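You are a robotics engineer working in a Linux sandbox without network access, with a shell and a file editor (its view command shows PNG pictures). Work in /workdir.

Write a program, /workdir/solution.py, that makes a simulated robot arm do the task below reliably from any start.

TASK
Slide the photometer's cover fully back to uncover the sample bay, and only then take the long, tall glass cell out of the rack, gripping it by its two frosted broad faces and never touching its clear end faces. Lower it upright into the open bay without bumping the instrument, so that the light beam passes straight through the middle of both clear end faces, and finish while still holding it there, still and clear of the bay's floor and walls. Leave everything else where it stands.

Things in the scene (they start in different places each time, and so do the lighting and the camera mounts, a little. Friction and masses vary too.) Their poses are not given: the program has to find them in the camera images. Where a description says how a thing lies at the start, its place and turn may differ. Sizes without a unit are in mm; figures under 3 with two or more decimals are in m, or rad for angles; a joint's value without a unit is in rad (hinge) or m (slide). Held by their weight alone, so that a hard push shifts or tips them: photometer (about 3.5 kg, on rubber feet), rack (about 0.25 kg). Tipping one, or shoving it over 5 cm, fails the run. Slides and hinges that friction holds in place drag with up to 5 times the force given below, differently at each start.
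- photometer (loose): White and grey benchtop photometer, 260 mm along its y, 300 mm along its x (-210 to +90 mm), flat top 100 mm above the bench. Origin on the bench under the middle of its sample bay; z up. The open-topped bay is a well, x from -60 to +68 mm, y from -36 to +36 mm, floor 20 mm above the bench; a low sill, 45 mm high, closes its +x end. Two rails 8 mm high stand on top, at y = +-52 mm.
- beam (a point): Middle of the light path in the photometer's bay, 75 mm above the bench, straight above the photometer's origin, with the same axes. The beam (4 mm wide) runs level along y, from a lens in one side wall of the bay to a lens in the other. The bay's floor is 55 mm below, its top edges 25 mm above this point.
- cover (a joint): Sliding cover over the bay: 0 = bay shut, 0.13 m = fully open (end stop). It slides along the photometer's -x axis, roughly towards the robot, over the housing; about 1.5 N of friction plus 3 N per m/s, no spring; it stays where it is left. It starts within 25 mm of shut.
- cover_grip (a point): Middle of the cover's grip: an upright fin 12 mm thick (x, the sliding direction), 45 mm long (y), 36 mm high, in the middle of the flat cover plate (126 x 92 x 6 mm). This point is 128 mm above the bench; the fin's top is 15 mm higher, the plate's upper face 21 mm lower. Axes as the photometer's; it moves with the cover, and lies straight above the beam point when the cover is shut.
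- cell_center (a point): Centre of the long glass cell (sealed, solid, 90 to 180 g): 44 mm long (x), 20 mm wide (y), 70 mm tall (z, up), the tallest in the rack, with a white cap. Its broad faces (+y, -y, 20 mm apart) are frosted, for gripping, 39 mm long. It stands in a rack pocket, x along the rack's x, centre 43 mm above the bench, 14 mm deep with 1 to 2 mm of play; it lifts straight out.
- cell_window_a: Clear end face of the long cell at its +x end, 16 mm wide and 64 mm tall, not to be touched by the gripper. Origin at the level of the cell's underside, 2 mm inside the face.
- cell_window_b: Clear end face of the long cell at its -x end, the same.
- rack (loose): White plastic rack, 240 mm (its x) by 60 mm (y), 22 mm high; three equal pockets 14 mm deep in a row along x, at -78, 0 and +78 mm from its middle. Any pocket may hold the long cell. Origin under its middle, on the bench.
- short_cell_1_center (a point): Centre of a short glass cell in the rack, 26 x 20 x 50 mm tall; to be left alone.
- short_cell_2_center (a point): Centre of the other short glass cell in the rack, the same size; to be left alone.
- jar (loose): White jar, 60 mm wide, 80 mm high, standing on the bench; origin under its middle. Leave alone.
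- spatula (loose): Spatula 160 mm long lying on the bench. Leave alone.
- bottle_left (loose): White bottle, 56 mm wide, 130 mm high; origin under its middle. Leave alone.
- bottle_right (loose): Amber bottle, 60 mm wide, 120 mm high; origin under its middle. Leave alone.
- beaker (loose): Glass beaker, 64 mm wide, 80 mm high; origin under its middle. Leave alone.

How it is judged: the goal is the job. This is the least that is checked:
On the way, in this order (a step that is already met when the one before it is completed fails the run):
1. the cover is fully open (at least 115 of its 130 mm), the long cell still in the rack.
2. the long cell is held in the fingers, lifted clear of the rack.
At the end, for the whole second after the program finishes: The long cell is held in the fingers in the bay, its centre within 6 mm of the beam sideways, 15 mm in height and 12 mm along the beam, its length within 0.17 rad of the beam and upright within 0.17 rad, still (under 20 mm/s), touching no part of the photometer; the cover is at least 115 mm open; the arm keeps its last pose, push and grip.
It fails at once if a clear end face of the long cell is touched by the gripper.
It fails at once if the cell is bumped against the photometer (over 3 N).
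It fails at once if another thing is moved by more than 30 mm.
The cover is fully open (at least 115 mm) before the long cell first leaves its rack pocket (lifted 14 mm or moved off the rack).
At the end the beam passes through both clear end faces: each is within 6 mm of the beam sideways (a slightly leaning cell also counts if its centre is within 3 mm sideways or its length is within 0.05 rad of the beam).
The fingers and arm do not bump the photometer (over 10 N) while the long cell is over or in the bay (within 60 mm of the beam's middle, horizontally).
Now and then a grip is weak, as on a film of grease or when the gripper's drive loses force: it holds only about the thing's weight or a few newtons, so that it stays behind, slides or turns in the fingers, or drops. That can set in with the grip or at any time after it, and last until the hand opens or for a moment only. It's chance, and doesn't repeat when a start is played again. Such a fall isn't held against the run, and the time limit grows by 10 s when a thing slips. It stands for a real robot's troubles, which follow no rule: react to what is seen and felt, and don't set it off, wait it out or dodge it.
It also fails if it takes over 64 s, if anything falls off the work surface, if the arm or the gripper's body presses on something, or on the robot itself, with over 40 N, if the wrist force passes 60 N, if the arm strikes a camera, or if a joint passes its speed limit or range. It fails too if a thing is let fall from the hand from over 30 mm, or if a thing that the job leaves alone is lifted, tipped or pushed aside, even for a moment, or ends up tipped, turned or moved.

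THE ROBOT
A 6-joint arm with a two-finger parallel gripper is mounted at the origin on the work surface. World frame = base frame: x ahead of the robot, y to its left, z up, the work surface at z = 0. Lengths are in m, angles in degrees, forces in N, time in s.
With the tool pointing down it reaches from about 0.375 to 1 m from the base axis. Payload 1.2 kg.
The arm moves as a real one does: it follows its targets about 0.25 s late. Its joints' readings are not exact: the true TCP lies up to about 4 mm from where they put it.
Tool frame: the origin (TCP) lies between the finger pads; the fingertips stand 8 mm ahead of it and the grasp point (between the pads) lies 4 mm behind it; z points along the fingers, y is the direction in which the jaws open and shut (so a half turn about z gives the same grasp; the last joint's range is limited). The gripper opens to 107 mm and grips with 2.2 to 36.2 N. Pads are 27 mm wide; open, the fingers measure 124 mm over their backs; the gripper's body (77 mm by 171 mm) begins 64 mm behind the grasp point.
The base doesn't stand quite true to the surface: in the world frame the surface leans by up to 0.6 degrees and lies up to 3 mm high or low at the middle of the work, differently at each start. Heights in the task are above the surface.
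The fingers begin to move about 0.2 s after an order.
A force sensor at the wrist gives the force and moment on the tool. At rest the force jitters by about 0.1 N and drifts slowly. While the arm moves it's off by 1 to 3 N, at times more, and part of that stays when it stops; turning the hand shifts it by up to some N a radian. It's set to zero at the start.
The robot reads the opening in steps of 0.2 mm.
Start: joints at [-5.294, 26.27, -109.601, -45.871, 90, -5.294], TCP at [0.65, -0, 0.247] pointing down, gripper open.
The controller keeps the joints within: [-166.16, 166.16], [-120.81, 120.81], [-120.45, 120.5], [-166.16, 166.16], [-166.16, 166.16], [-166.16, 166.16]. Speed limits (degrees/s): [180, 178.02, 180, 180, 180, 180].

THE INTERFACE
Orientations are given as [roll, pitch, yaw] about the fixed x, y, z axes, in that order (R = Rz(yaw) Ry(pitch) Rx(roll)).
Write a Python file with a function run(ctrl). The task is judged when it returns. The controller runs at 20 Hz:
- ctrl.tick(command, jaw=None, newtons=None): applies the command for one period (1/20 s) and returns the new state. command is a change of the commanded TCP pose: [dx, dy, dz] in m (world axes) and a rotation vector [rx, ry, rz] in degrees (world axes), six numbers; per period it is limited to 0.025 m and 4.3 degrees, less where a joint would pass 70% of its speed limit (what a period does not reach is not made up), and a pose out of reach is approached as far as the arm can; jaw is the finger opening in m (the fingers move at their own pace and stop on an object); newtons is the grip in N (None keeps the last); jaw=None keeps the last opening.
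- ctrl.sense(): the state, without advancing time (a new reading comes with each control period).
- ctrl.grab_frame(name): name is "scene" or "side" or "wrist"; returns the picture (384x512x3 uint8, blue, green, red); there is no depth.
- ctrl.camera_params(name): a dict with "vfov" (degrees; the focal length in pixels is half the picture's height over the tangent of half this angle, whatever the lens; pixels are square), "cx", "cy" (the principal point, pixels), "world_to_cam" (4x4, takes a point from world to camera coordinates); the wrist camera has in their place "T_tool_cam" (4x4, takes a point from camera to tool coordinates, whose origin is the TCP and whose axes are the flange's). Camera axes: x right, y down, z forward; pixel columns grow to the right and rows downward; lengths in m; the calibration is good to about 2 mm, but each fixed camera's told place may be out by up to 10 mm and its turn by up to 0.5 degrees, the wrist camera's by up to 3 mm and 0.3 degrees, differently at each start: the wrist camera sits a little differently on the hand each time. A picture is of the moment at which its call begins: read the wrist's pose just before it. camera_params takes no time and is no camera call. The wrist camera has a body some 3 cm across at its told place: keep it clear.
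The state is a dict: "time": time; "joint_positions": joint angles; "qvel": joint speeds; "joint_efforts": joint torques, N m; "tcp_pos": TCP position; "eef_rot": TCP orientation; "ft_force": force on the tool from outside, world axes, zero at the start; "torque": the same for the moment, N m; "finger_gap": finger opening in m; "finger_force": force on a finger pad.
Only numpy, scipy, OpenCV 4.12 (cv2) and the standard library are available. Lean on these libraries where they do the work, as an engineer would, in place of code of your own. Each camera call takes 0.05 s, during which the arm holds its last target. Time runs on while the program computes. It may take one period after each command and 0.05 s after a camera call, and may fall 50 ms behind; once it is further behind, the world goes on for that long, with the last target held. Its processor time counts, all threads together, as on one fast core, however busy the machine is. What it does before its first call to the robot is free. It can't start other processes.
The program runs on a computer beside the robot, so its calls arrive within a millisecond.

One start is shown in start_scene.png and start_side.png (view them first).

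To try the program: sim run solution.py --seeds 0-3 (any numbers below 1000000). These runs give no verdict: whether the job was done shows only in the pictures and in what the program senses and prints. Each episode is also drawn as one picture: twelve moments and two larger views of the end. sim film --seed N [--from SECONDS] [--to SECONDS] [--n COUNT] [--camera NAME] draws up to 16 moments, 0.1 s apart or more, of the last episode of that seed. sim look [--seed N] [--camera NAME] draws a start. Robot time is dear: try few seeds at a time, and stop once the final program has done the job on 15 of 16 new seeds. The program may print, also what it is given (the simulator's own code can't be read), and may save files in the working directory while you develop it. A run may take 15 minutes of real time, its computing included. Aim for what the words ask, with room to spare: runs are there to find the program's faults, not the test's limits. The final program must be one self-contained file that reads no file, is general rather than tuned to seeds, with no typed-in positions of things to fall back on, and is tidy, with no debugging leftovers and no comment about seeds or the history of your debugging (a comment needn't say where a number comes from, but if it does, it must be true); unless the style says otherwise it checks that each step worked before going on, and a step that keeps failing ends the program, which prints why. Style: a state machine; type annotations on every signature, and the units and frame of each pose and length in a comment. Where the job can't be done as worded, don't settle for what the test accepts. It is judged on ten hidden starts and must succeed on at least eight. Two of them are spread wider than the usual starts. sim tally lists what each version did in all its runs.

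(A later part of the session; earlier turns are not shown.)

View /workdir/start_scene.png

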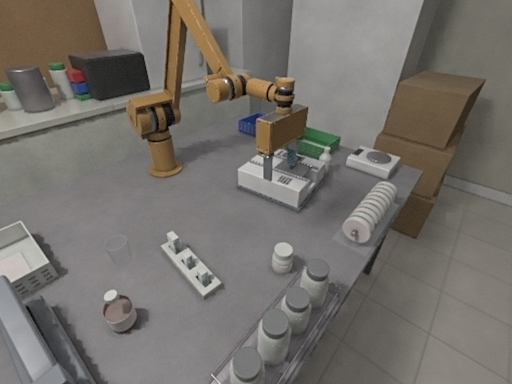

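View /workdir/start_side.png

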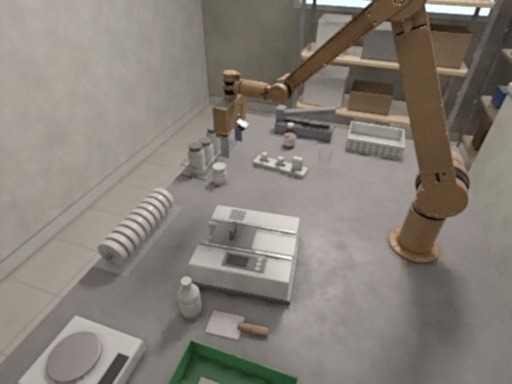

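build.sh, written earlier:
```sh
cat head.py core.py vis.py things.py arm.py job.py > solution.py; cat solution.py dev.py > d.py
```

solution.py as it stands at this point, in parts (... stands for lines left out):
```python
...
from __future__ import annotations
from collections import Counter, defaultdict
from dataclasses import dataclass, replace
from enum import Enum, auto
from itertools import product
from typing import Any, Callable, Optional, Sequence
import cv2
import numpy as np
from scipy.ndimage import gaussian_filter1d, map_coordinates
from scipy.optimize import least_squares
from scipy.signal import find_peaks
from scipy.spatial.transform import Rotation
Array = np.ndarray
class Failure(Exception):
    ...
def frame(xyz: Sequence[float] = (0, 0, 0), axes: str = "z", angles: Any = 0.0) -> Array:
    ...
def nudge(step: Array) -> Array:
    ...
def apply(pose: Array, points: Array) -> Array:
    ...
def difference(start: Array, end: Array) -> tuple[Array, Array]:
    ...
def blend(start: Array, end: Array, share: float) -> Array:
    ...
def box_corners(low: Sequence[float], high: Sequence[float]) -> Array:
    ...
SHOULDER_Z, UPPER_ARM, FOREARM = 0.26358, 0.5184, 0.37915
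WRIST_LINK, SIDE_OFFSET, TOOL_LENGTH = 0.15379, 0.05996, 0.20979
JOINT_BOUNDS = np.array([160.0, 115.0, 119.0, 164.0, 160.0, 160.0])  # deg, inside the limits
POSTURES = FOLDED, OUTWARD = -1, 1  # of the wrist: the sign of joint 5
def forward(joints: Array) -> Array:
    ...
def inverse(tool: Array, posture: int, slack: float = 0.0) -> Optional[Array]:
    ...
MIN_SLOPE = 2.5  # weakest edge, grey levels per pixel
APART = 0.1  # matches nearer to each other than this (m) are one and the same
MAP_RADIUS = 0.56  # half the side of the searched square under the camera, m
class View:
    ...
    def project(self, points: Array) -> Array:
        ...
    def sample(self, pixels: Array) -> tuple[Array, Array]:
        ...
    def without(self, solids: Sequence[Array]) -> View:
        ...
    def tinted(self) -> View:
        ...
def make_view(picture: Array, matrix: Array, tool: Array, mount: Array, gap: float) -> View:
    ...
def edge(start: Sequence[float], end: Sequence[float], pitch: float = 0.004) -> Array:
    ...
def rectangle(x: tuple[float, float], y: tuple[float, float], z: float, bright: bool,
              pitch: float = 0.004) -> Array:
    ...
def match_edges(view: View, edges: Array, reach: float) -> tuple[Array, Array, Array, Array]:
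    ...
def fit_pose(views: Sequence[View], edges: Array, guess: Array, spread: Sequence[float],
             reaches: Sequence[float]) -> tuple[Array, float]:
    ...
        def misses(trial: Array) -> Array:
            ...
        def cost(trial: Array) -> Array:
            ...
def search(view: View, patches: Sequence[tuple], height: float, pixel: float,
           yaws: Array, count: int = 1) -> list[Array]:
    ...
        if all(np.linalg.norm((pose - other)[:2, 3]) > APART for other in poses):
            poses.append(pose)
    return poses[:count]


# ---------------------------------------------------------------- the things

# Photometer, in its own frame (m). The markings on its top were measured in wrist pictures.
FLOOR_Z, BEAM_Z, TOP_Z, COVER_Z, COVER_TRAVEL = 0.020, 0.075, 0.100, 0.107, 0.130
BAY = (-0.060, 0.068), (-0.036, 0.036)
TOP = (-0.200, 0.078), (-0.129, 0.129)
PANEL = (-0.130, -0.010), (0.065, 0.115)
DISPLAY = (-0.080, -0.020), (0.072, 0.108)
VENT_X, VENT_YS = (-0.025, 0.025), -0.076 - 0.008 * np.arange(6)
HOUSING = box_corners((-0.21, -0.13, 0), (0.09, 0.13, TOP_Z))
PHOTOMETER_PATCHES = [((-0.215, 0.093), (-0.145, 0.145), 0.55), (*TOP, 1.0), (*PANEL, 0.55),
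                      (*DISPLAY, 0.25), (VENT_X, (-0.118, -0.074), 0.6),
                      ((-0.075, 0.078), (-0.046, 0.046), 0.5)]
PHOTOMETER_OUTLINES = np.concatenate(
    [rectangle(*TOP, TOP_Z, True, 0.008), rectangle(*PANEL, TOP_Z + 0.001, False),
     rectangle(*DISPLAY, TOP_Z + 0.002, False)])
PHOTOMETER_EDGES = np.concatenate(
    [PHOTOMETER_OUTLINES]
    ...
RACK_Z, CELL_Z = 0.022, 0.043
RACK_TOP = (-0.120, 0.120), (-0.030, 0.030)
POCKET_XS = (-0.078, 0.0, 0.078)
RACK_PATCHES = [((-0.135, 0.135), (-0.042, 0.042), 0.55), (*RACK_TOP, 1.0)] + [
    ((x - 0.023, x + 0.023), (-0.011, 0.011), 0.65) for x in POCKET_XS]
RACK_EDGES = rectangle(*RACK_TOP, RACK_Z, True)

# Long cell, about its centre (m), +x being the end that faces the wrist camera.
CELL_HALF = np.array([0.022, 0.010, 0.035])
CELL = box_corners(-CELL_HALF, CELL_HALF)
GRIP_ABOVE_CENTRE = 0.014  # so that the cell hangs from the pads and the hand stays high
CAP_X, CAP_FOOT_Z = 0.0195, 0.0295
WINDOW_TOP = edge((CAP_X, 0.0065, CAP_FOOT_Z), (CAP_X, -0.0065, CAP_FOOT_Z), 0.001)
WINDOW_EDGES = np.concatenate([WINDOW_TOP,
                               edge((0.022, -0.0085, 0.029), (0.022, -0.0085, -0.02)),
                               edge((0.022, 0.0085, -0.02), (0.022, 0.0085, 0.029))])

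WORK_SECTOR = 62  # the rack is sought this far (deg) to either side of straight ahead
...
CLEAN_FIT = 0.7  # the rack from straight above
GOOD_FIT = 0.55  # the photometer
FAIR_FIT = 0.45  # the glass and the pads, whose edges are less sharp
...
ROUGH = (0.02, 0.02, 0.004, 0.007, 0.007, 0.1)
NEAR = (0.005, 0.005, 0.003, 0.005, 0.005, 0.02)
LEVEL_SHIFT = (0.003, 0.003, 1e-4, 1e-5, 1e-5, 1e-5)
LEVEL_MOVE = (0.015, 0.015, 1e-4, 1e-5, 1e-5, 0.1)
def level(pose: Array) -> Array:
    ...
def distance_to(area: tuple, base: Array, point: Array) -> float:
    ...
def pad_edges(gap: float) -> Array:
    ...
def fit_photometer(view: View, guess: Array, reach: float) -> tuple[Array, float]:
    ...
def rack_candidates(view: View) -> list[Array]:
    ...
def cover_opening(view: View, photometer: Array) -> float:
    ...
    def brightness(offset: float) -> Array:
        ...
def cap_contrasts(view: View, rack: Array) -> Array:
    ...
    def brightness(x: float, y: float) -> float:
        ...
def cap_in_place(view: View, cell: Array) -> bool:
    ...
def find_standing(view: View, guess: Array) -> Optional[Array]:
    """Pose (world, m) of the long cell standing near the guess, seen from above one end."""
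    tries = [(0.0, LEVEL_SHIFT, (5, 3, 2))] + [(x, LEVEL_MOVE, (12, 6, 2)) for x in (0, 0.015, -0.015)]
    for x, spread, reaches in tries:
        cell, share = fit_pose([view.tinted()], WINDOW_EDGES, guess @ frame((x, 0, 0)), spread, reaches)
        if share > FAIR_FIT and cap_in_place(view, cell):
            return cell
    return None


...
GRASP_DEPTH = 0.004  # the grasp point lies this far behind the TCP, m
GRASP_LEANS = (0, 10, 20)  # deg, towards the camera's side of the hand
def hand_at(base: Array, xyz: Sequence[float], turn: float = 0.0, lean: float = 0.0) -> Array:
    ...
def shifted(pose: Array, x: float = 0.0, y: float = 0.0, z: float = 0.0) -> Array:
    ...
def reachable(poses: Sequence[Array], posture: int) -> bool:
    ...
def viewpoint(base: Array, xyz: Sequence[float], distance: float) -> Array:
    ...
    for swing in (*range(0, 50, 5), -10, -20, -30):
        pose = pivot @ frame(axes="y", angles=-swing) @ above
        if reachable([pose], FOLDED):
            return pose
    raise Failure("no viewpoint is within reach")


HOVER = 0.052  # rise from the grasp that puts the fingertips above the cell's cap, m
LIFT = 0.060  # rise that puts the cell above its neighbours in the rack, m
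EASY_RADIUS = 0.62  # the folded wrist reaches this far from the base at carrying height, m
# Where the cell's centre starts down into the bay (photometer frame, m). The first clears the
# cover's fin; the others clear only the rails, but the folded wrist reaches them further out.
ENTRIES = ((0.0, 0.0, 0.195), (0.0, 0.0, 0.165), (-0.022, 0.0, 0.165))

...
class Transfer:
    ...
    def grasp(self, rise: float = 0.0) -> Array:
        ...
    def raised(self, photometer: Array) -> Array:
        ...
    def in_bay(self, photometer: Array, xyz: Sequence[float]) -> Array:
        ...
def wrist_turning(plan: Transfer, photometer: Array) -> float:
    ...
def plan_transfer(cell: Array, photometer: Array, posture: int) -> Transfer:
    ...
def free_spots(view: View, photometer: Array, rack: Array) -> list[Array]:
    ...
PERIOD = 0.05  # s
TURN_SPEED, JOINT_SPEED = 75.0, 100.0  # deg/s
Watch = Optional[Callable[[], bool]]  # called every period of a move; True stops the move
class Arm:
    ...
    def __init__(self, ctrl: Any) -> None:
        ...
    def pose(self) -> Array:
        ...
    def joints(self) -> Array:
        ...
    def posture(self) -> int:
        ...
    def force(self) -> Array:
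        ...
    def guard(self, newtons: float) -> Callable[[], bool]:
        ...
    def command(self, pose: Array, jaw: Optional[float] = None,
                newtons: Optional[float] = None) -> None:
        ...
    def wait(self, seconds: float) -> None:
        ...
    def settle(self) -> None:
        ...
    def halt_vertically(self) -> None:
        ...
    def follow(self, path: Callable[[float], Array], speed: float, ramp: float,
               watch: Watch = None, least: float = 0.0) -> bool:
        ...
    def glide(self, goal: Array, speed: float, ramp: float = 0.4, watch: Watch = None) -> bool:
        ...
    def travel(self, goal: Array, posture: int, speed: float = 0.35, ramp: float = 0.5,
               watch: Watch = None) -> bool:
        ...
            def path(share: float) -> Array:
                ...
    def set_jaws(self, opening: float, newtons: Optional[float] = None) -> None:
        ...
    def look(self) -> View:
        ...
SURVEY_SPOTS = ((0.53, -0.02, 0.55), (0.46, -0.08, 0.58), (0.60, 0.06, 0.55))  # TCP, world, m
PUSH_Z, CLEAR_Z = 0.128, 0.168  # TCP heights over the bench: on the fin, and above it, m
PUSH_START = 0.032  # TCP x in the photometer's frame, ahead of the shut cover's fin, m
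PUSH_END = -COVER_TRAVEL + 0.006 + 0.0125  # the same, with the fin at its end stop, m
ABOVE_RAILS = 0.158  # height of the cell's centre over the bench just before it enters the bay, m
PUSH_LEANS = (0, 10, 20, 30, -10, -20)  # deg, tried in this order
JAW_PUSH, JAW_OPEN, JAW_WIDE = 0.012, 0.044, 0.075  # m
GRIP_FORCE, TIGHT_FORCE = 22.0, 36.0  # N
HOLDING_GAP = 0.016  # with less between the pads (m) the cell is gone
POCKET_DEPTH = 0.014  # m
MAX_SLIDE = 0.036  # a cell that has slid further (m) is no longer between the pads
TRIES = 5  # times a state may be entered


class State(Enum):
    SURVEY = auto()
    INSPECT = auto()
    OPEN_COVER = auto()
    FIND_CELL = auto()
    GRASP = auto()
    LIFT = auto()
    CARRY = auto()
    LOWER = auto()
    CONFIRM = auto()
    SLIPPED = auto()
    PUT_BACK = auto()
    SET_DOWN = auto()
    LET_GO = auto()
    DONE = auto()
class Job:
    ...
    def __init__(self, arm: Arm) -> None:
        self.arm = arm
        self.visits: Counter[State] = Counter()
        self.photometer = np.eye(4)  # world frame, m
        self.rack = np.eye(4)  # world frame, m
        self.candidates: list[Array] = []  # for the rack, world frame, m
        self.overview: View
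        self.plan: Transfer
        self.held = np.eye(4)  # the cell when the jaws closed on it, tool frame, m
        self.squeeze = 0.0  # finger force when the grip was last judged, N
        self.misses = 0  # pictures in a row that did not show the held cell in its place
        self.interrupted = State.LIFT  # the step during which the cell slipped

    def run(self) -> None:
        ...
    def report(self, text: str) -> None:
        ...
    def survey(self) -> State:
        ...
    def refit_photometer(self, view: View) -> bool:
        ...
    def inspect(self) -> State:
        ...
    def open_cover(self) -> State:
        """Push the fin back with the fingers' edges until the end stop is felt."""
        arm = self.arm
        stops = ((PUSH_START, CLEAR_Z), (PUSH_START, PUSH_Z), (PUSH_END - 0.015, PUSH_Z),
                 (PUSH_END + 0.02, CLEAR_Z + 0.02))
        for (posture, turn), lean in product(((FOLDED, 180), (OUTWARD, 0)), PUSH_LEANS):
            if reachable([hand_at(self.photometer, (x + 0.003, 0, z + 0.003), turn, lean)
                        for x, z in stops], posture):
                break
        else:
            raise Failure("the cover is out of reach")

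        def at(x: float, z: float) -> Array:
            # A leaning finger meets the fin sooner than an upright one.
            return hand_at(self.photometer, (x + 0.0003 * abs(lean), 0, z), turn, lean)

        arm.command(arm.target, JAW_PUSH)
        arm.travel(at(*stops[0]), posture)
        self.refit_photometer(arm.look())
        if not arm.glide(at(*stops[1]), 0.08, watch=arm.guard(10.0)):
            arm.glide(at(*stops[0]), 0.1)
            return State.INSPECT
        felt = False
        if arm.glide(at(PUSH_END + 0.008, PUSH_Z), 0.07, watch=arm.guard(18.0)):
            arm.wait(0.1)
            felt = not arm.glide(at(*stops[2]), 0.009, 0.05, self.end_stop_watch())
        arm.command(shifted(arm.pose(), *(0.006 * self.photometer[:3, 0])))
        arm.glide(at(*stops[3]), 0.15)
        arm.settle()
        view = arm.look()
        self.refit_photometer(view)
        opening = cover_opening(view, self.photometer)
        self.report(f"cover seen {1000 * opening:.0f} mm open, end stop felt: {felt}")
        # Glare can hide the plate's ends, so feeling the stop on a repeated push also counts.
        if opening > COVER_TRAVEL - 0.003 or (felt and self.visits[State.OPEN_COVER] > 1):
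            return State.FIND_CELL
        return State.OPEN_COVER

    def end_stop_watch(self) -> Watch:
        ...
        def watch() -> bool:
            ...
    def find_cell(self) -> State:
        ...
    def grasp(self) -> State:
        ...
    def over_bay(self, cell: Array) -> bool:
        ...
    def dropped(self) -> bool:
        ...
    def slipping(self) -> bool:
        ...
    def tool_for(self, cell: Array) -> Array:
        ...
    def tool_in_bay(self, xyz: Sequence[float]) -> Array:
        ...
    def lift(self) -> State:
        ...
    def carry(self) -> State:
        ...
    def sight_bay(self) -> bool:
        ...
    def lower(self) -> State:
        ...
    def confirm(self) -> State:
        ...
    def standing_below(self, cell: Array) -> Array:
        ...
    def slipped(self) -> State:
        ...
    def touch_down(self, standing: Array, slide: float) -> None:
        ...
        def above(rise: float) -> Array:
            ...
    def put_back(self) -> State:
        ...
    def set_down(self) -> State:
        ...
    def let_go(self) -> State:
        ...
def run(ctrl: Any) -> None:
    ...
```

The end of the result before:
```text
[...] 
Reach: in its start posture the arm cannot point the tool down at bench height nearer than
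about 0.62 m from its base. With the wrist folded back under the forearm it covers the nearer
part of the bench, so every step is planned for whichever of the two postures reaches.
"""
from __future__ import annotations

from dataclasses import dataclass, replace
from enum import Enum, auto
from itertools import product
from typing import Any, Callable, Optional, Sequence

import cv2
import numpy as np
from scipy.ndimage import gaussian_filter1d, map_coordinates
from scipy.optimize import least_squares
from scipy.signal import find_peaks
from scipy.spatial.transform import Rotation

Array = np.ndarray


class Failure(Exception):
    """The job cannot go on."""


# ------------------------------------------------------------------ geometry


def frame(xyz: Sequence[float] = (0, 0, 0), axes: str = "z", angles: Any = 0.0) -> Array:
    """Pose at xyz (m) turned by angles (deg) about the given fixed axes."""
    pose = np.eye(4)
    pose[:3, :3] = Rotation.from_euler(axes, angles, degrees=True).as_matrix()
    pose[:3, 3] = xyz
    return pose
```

```bash
cd /workdir; python3 - <<'E'
s=open('things.py').read()
s=s.replace("GRIP_ABOVE_CENTRE = 0.014  # so that the cell hangs from the pads and the hand stays high","GRIP_ABOVE_CENTRE = 0.018  # so that the cell hangs from the pads and the hand clears the bottles")
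s=s.replace('''    tries = [(0.0, LEVEL_SHIFT, (5, 3, 2))] + [(x, LEVEL_MOVE, (12, 6, 2)) for x in (0, 0.015, -0.015)]
    for x, spread, reaches in tries:
        cell, share = fit_pose([view.tinted()], WINDOW_EDGES, guess @ frame((x, 0, 0)), spread, reaches)
''','''    wider = [(guess @ frame((x, 0, 0)), LEVEL_MOVE, (12, 6, 2)) for x in (0, 0.015, -0.015)]
    for start, spread, reaches in [(guess, LEVEL_SHIFT, (5, 3, 2)), *wider]:
        cell, share = fit_pose([view.tinted()], WINDOW_EDGES, start, spread, reaches)
''')
s=s.replace("CAP_X, CAP_FOOT_Z = 0.0195, 0.0295","CAP_X, CAP_FOOT_Z = 0.0195, 0.0295  # where the white cap meets the clear face")
s=s.replace("# Photometer, in its own frame (m).","# PATCHES paint a template for search(); EDGES and OUTLINES are models for fit_pose().\n\n# Photometer, in its own frame (m).")
s=s.replace("HOVER = 0.052","HOVER = 0.048")
open('things.py','w').write(s)
s=open('job.py').read()
s=s.replace("MAX_SLIDE = 0.036","MAX_SLIDE = 0.032").replace("                        for x, z in stops], posture)","                          for x, z in stops], posture)")
s=s.replace("            # A leaning finger","            # Tool pose (world) at x, z (photometer frame, m).\n            # A leaning finger")
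s=s.replace("        stops = ((PUSH_START","        # TCP x and z in the photometer's frame (m): above, at and past the fin, then clear of it.\n        stops = ((PUSH_START")
s=s.replace("class State(Enum):\n",'class State(Enum):\n    """The steps of the job in order; SLIPPED to LET_GO recover from a weak grip."""\n\n')
s=s.replace("        self.overview: View\n","        self.overview: View  # the survey picture\n")
open('job.py','w').write(s)
E
sh build.sh; awk 'length>100' solution.py; sim run solution.py --seeds 200-207 > f1.log; grep -vE " s  [A-Z_]+$|printed" f1.log
```

```text
seed 200: ran (33.87 s, 0.68 s of it while the program computed)
  peaks (forces smoothed over 0.04 s; joint_speed as a share of its limit): {'wrist_N': 10.44, 'joint_speed': 0.27}
     15.4 s  cover seen 132 mm open, end stop felt: True
     19.2 s  cap contrast in each pocket: [48. -2. -3.]
     32.5 s  cell off the beam's middle by [ 1.4  0.4 -0.4] mm (sideways, along, up) and 0.1 deg
     32.5 s  done: the cell is held in the beam
seed 201: ran (34.54 s, 0.59 s of it while the program computed)
  peaks (forces smoothed over 0.04 s; joint_speed as a share of its limit): {'wrist_N': 8.92, 'joint_speed': 0.27}
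     16.3 s  cover seen 131 mm open, end stop felt: True
     19.5 s  cap contrast in each pocket: [-4. -1. 51.]
     33.2 s  cell off the beam's middle by [0.3 0.4 1. ] mm (sideways, along, up) and 0.2 deg
     33.2 s  done: the cell is held in the beam
seed 202: ran (35.13 s, 0.72 s of it while the program computed)
  peaks (forces smoothed over 0.04 s; joint_speed as a share of its limit): {'wrist_N': 7.94, 'joint_speed': 0.33}
     16.4 s  cover seen 131 mm open, end stop felt: True
     20.2 s  cap contrast in each pocket: [ 89. -17. -23.]
     33.8 s  cell off the beam's middle by [0.1 0.9 0.2] mm (sideways, along, up) and 0.2 deg
     33.8 s  done: the cell is held in the beam
seed 203: ran (35.62 s, 0.67 s of it while the program computed)
  peaks (forces smoothed over 0.04 s; joint_speed as a share of its limit): {'wrist_N': 6.99, 'joint_speed': 0.26}
     16.4 s  cover seen 130 mm open, end stop felt: True
     20.6 s  cap contrast in each pocket: [-4. 49. -2.]
     34.3 s  cell off the beam's middle by [ 0.6 -0.2 -1.4] mm (sideways, along, up) and 0.2 deg
     34.3 s  done: the cell is held in the beam
seed 204: ran (34.84 s, 0.39 s of it while the program computed)
  peaks (forces smoothed over 0.04 s; joint_speed as a share of its limit): {'wrist_N': 10.49, 'joint_speed': 0.27}
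     16.0 s  cover seen 132 mm open, end stop felt: True
     20.0 s  cap contrast in each pocket: [-6. 55. -4.]
     33.5 s  cell off the beam's middle by [0.8 0.4 1. ] mm (sideways, along, up) and 0.3 deg
     33.5 s  done: the cell is held in the beam
seed 205: ran (32.8 s, 0.4 s of it while the program computed)
  peaks (forces smoothed over 0.04 s; joint_speed as a share of its limit): {'wrist_N': 6.19, 'joint_speed': 0.27}
     14.8 s  cover seen 132 mm open, end stop felt: True
     18.1 s  cap contrast in each pocket: [-5. -3. 55.]
     31.4 s  cell off the beam's middle by [0.1 0.5 1. ] mm (sideways, along, up) and 0.3 deg
     31.4 s  done: the cell is held in the beam
seed 206: ran (33.18 s, 0.48 s of it while the program computed)
  peaks (forces smoothed over 0.04 s; joint_speed as a share of its limit): {'wrist_N': 9.37, 'joint_speed': 0.49}
     15.3 s  cover seen 131 mm open, end stop felt: True
     19.0 s  cap contrast in each pocket: [-1. 71. -3.]
     31.8 s  cell off the beam's middle by [ 1.2  0.3 -0. ] mm (sideways, along, up) and 0.1 deg
     31.8 s  done: the cell is held in the beam
seed 207: ran (35.68 s, 0.17 s of it while the program computed)
  peaks (forces smoothed over 0.04 s; joint_speed as a share of its limit): {'wrist_N': 10.46, 'joint_speed': 0.26}
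     15.7 s  cover seen 130 mm open, end stop felt: True
     19.8 s  cap contrast in each pocket: [53. -5. -2.]
     34.3 s  cell off the beam's middle by [ 0.9 -0.3  0.6] mm (sideways, along, up) and 0.2 deg
     34.3 s  done: the cell is held in the beam
seed 200 drawn, picture: /workdir/pics/film_56_200.png
seed 201 drawn, picture: /workdir/pics/film_56_201.png
seed 202 drawn, picture: /workdir/pics/film_56_202.png
seed 203 drawn, picture: /workdir/pics/film_56_203.png
seed 204 drawn, picture: /workdir/pics/film_56_204.png
seed 205 drawn, picture: /workdir/pics/film_56_205.png
seed 206 drawn, picture: /workdir/pics/film_56_206.png
seed 207 drawn, picture: /workdir/pics/film_56_207.png
8 run
```

```bash
cd /workdir; sim run solution.py --seeds 208-215 > f2.log; grep -vE " s  [A-Z_]+$|printed|drawn" f2.log; grep -cE "SLIPPED" f1.log f2.log; grep -hE " s  [A-Z_]+$" f1.log f2.log | awk '{print $3}' | sort | uniq -c
python3 - <<'E'
import cv2,numpy as np,glob
o=[]
for s in range(200,216):
    im=cv2.imread(sorted(glob.glob(f'pics/film_*_{s}.png'))[-1]);o.append(im[675:1075,100:600])
cv2.imwrite('m.png',np.vstack([np.hstack(o[i:i+4]) for i in range(0,16,4)]))
E
```

View /workdir/m.png

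View /workdir/pics/film_56_206.png

```text
seed 208: ran (35.11 s, 0.21 s of it while the program computed)
  peaks (forces smoothed over 0.04 s; joint_speed as a share of its limit): {'wrist_N': 8.0, 'joint_speed': 0.32}
     16.2 s  cover seen 130 mm open, end stop felt: True
     20.2 s  cap contrast in each pocket: [69. -4. -4.]
     33.8 s  cell off the beam's middle by [0.5 0.4 0.1] mm (sideways, along, up) and 0.2 deg
     33.8 s  done: the cell is held in the beam
seed 209: ran (35.28 s, 0.23 s of it while the program computed)
  peaks (forces smoothed over 0.04 s; joint_speed as a share of its limit): {'wrist_N': 11.13, 'joint_speed': 0.27}
     16.1 s  cover seen 130 mm open, end stop felt: True
     20.3 s  cap contrast in each pocket: [-5. 37. -2.]
     33.9 s  cell off the beam's middle by [ 1.4 -0.1 -0.4] mm (sideways, along, up) and 0.2 deg
     33.9 s  done: the cell is held in the beam
seed 210: ran (34.97 s, 0.27 s of it while the program computed)
  peaks (forces smoothed over 0.04 s; joint_speed as a share of its limit): {'wrist_N': 11.36, 'joint_speed': 0.3}
     16.2 s  cover seen 130 mm open, end stop felt: True
     19.7 s  cap contrast in each pocket: [48. -6. -3.]
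     32.8 s  cell off the beam's middle by [ 1.8 -0.3 -0.7] mm (sideways, along, up) and 0.1 deg
     33.6 s  cell off the beam's middle by [ 0.  -0.5 -0.9] mm (sideways, along, up) and 0.1 deg
     33.6 s  done: the cell is held in the beam
seed 211: ran (33.84 s, 0.19 s of it while the program computed)
  peaks (forces smoothed over 0.04 s; joint_speed as a share of its limit): {'wrist_N': 6.1, 'joint_speed': 0.26}
     15.8 s  cover seen 130 mm open, end stop felt: True
     19.3 s  cap contrast in each pocket: [-4. -2. 62.]
     32.5 s  cell off the beam's middle by [0.2 0.2 0.9] mm (sideways, along, up) and 0.2 deg
     32.5 s  done: the cell is held in the beam
seed 212: ran (34.77 s, 0.27 s of it while the program computed)
  peaks (forces smoothed over 0.04 s; joint_speed as a share of its limit): {'wrist_N': 9.1, 'joint_speed': 0.3}
     16.2 s  cover seen 133 mm open, end stop felt: True
     19.8 s  cap contrast in each pocket: [27. -5. -4.]
     33.4 s  cell off the beam's middle by [ 1.1  0.7 -1.1] mm (sideways, along, up) and 0.0 deg
     33.4 s  done: the cell is held in the beam
seed 213: ran (34.09 s, 0.29 s of it while the program computed)
  peaks (forces smoothed over 0.04 s; joint_speed as a share of its limit): {'wrist_N': 9.44, 'joint_speed': 0.28}
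     16.2 s  cover seen 132 mm open, end stop felt: True
     19.8 s  cap contrast in each pocket: [32. -5. -3.]
     32.7 s  cell off the beam's middle by [ 0.5 -0.9 -0.3] mm (sideways, along, up) and 0.2 deg
     32.7 s  done: the cell is held in the beam
seed 214: ran (35.88 s, 0.33 s of it while the program computed)
  peaks (forces smoothed over 0.04 s; joint_speed as a share of its limit): {'wrist_N': 8.84, 'joint_speed': 0.26}
     16.3 s  cover seen 131 mm open, end stop felt: True
     20.1 s  cap contrast in each pocket: [-2. -2. 42.]
     34.5 s  cell off the beam's middle by [0.1 0.9 0.4] mm (sideways, along, up) and 0.3 deg
     34.5 s  done: the cell is held in the beam
seed 215: ran (35.54 s, 0.34 s of it while the program computed)
  peaks (forces smoothed over 0.04 s; joint_speed as a share of its limit): {'wrist_N': 11.87, 'joint_speed': 0.29}
     16.4 s  cover seen 132 mm open, end stop felt: True
     20.5 s  cap contrast in each pocket: [ -6. -11.  65.]
     34.2 s  cell off the beam's middle by [1.5 1.  0.4] mm (sideways, along, up) and 0.1 deg
     34.2 s  done: the cell is held in the beam
8 run
f1.log:0
f2.log:0
     16 CARRY
     17 CONFIRM
     16 FIND_CELL
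     16 GRASP
     16 INSPECT
     16 LIFT
     16 LOWER
     16 OPEN_COVER
     16 SURVEY
```

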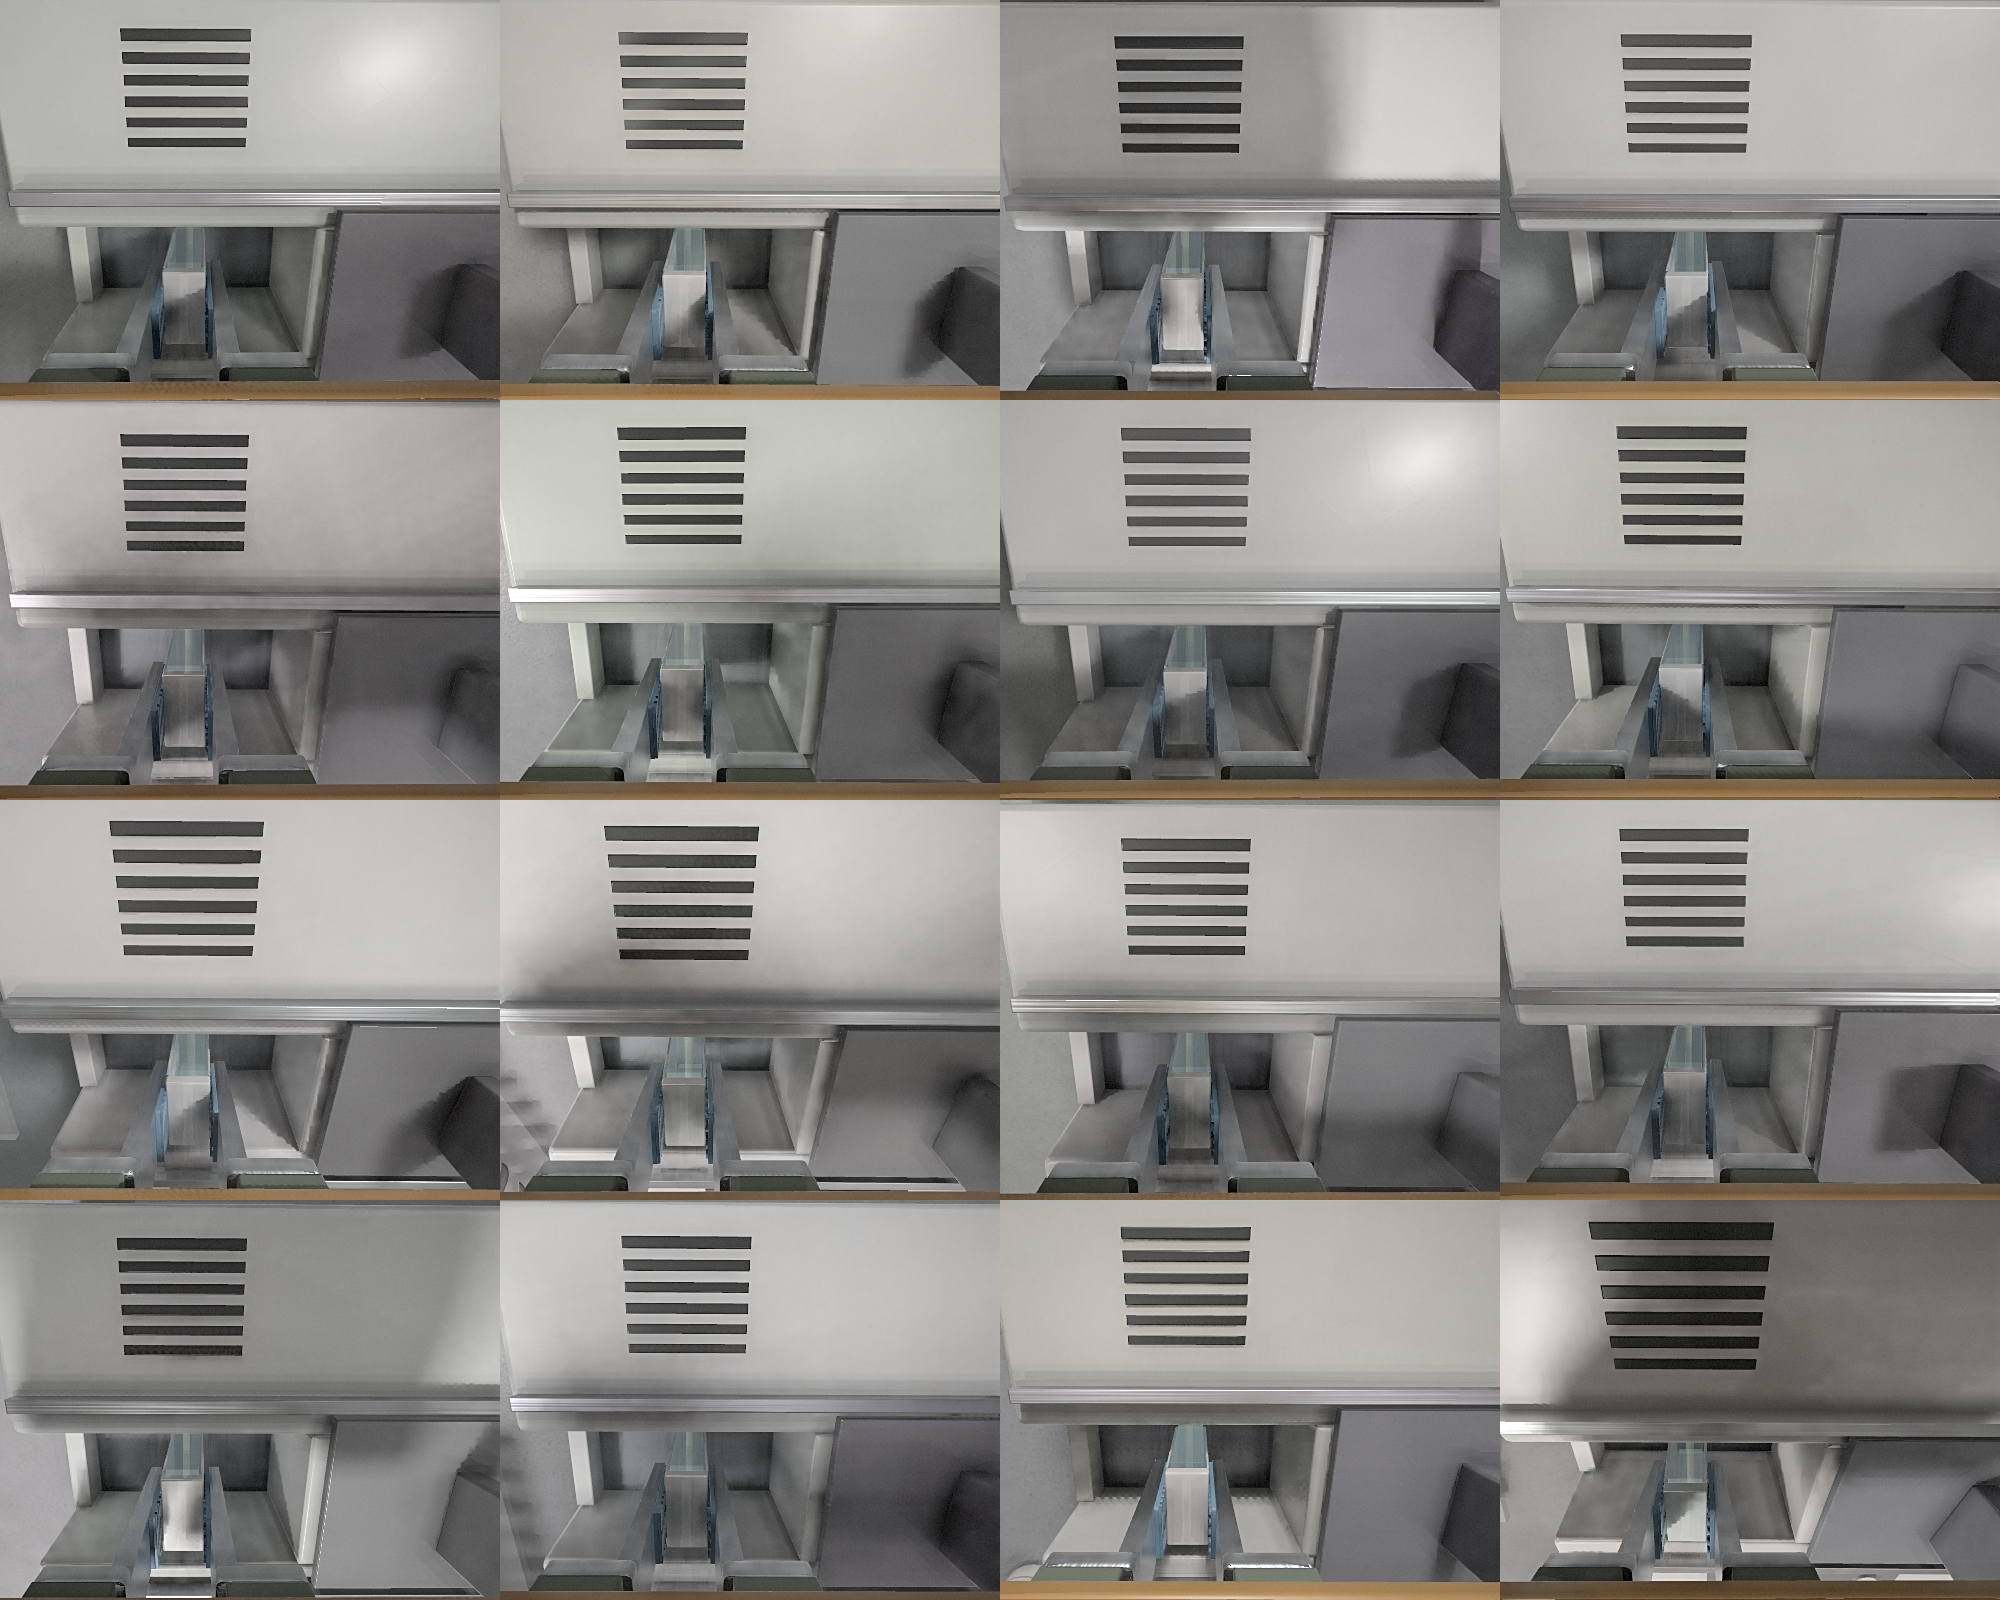

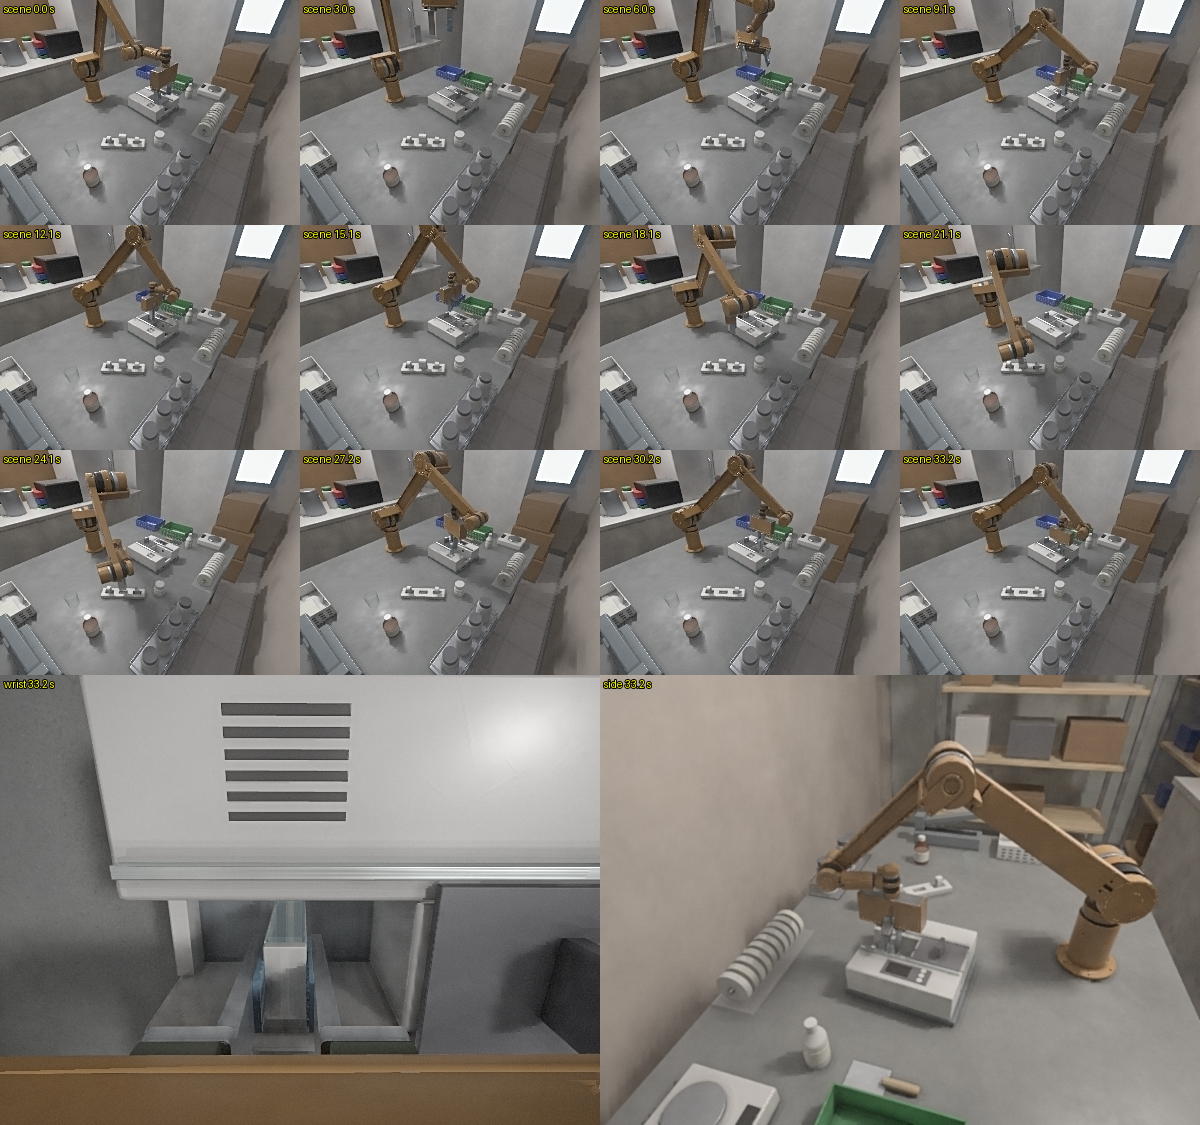

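```bash
cd /workdir; sim tally | tail -32; python3 - <<'E'
import ast
t=ast.parse(open('solution.py').read())
print('unannotated:',[n.name for n in ast.walk(t) if isinstance(n,ast.FunctionDef) and (n.returns is None or any(a.annotation is None and a.arg!='self' for a in n.args.args))])
E
grep -nE "open\(|pickle|seed" solution.py; mkdir -p dev; for f in *.py *.sh *.log m.png m2.png data; do [ $f != solution.py ] && mv $f dev/; done; rm -rf __pycache__; ls; wc -l solution.py
```

```text
versions 1-11: 37 runs
version 12, i.py: 1 runs, on seeds 12; peak wrist force 23 N, highest fall 2 mm, largest shift of a thing to be left alone 0 mm
version 13, i.py: 1 runs, on seeds 13; peak wrist force 8 N, highest fall 0 mm, largest shift of a thing to be left alone 0 mm
version 14, i.py: 1 runs, on seeds 105; peak wrist force 7 N, highest fall 0 mm, largest shift of a thing to be left alone 0 mm
version 15, i.py: 1 runs, on seeds 109; peak wrist force 9 N, highest fall 0 mm, largest shift of a thing to be left alone 0 mm
version 16, i.py: 1 runs, on seeds 12; peak wrist force 12 N, highest fall 5 mm, largest shift of a thing to be left alone 0 mm
version 17, i.py: 1 runs, on seeds 13; peak wrist force 4 N, highest fall 48 mm, largest shift of a thing to be left alone 0 mm
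version 18, i.py: 1 runs, on seeds 1; peak wrist force 11 N, highest fall 0 mm, largest shift of a thing to be left alone 0 mm
version 19, i.py: 1 runs, on seeds 14; peak wrist force 10 N, highest fall 12 mm, largest shift of a thing to be left alone 0 mm
version 20, sc.py: 1 runs, on seeds 0; peak wrist force 0 N, highest fall 0 mm, largest shift of a thing to be left alone 0 mm
version 21, i.py: 1 runs, on seeds 14; peak wrist force 10 N, highest fall 11 mm, largest shift of a thing to be left alone 0 mm
version 22, i.py: 1 runs, on seeds 15; peak wrist force 12 N, highest fall 0 mm, largest shift of a thing to be left alone 0 mm
version 23, solution.py as it stands: 16 runs, on seeds 200-215; peak wrist force 12 N, highest fall 0 mm, largest shift of a thing to be left alone 0 mm
unannotated: []
dev
pics
solution.py
start_scene.png
start_side.png
1093 solution.py
```

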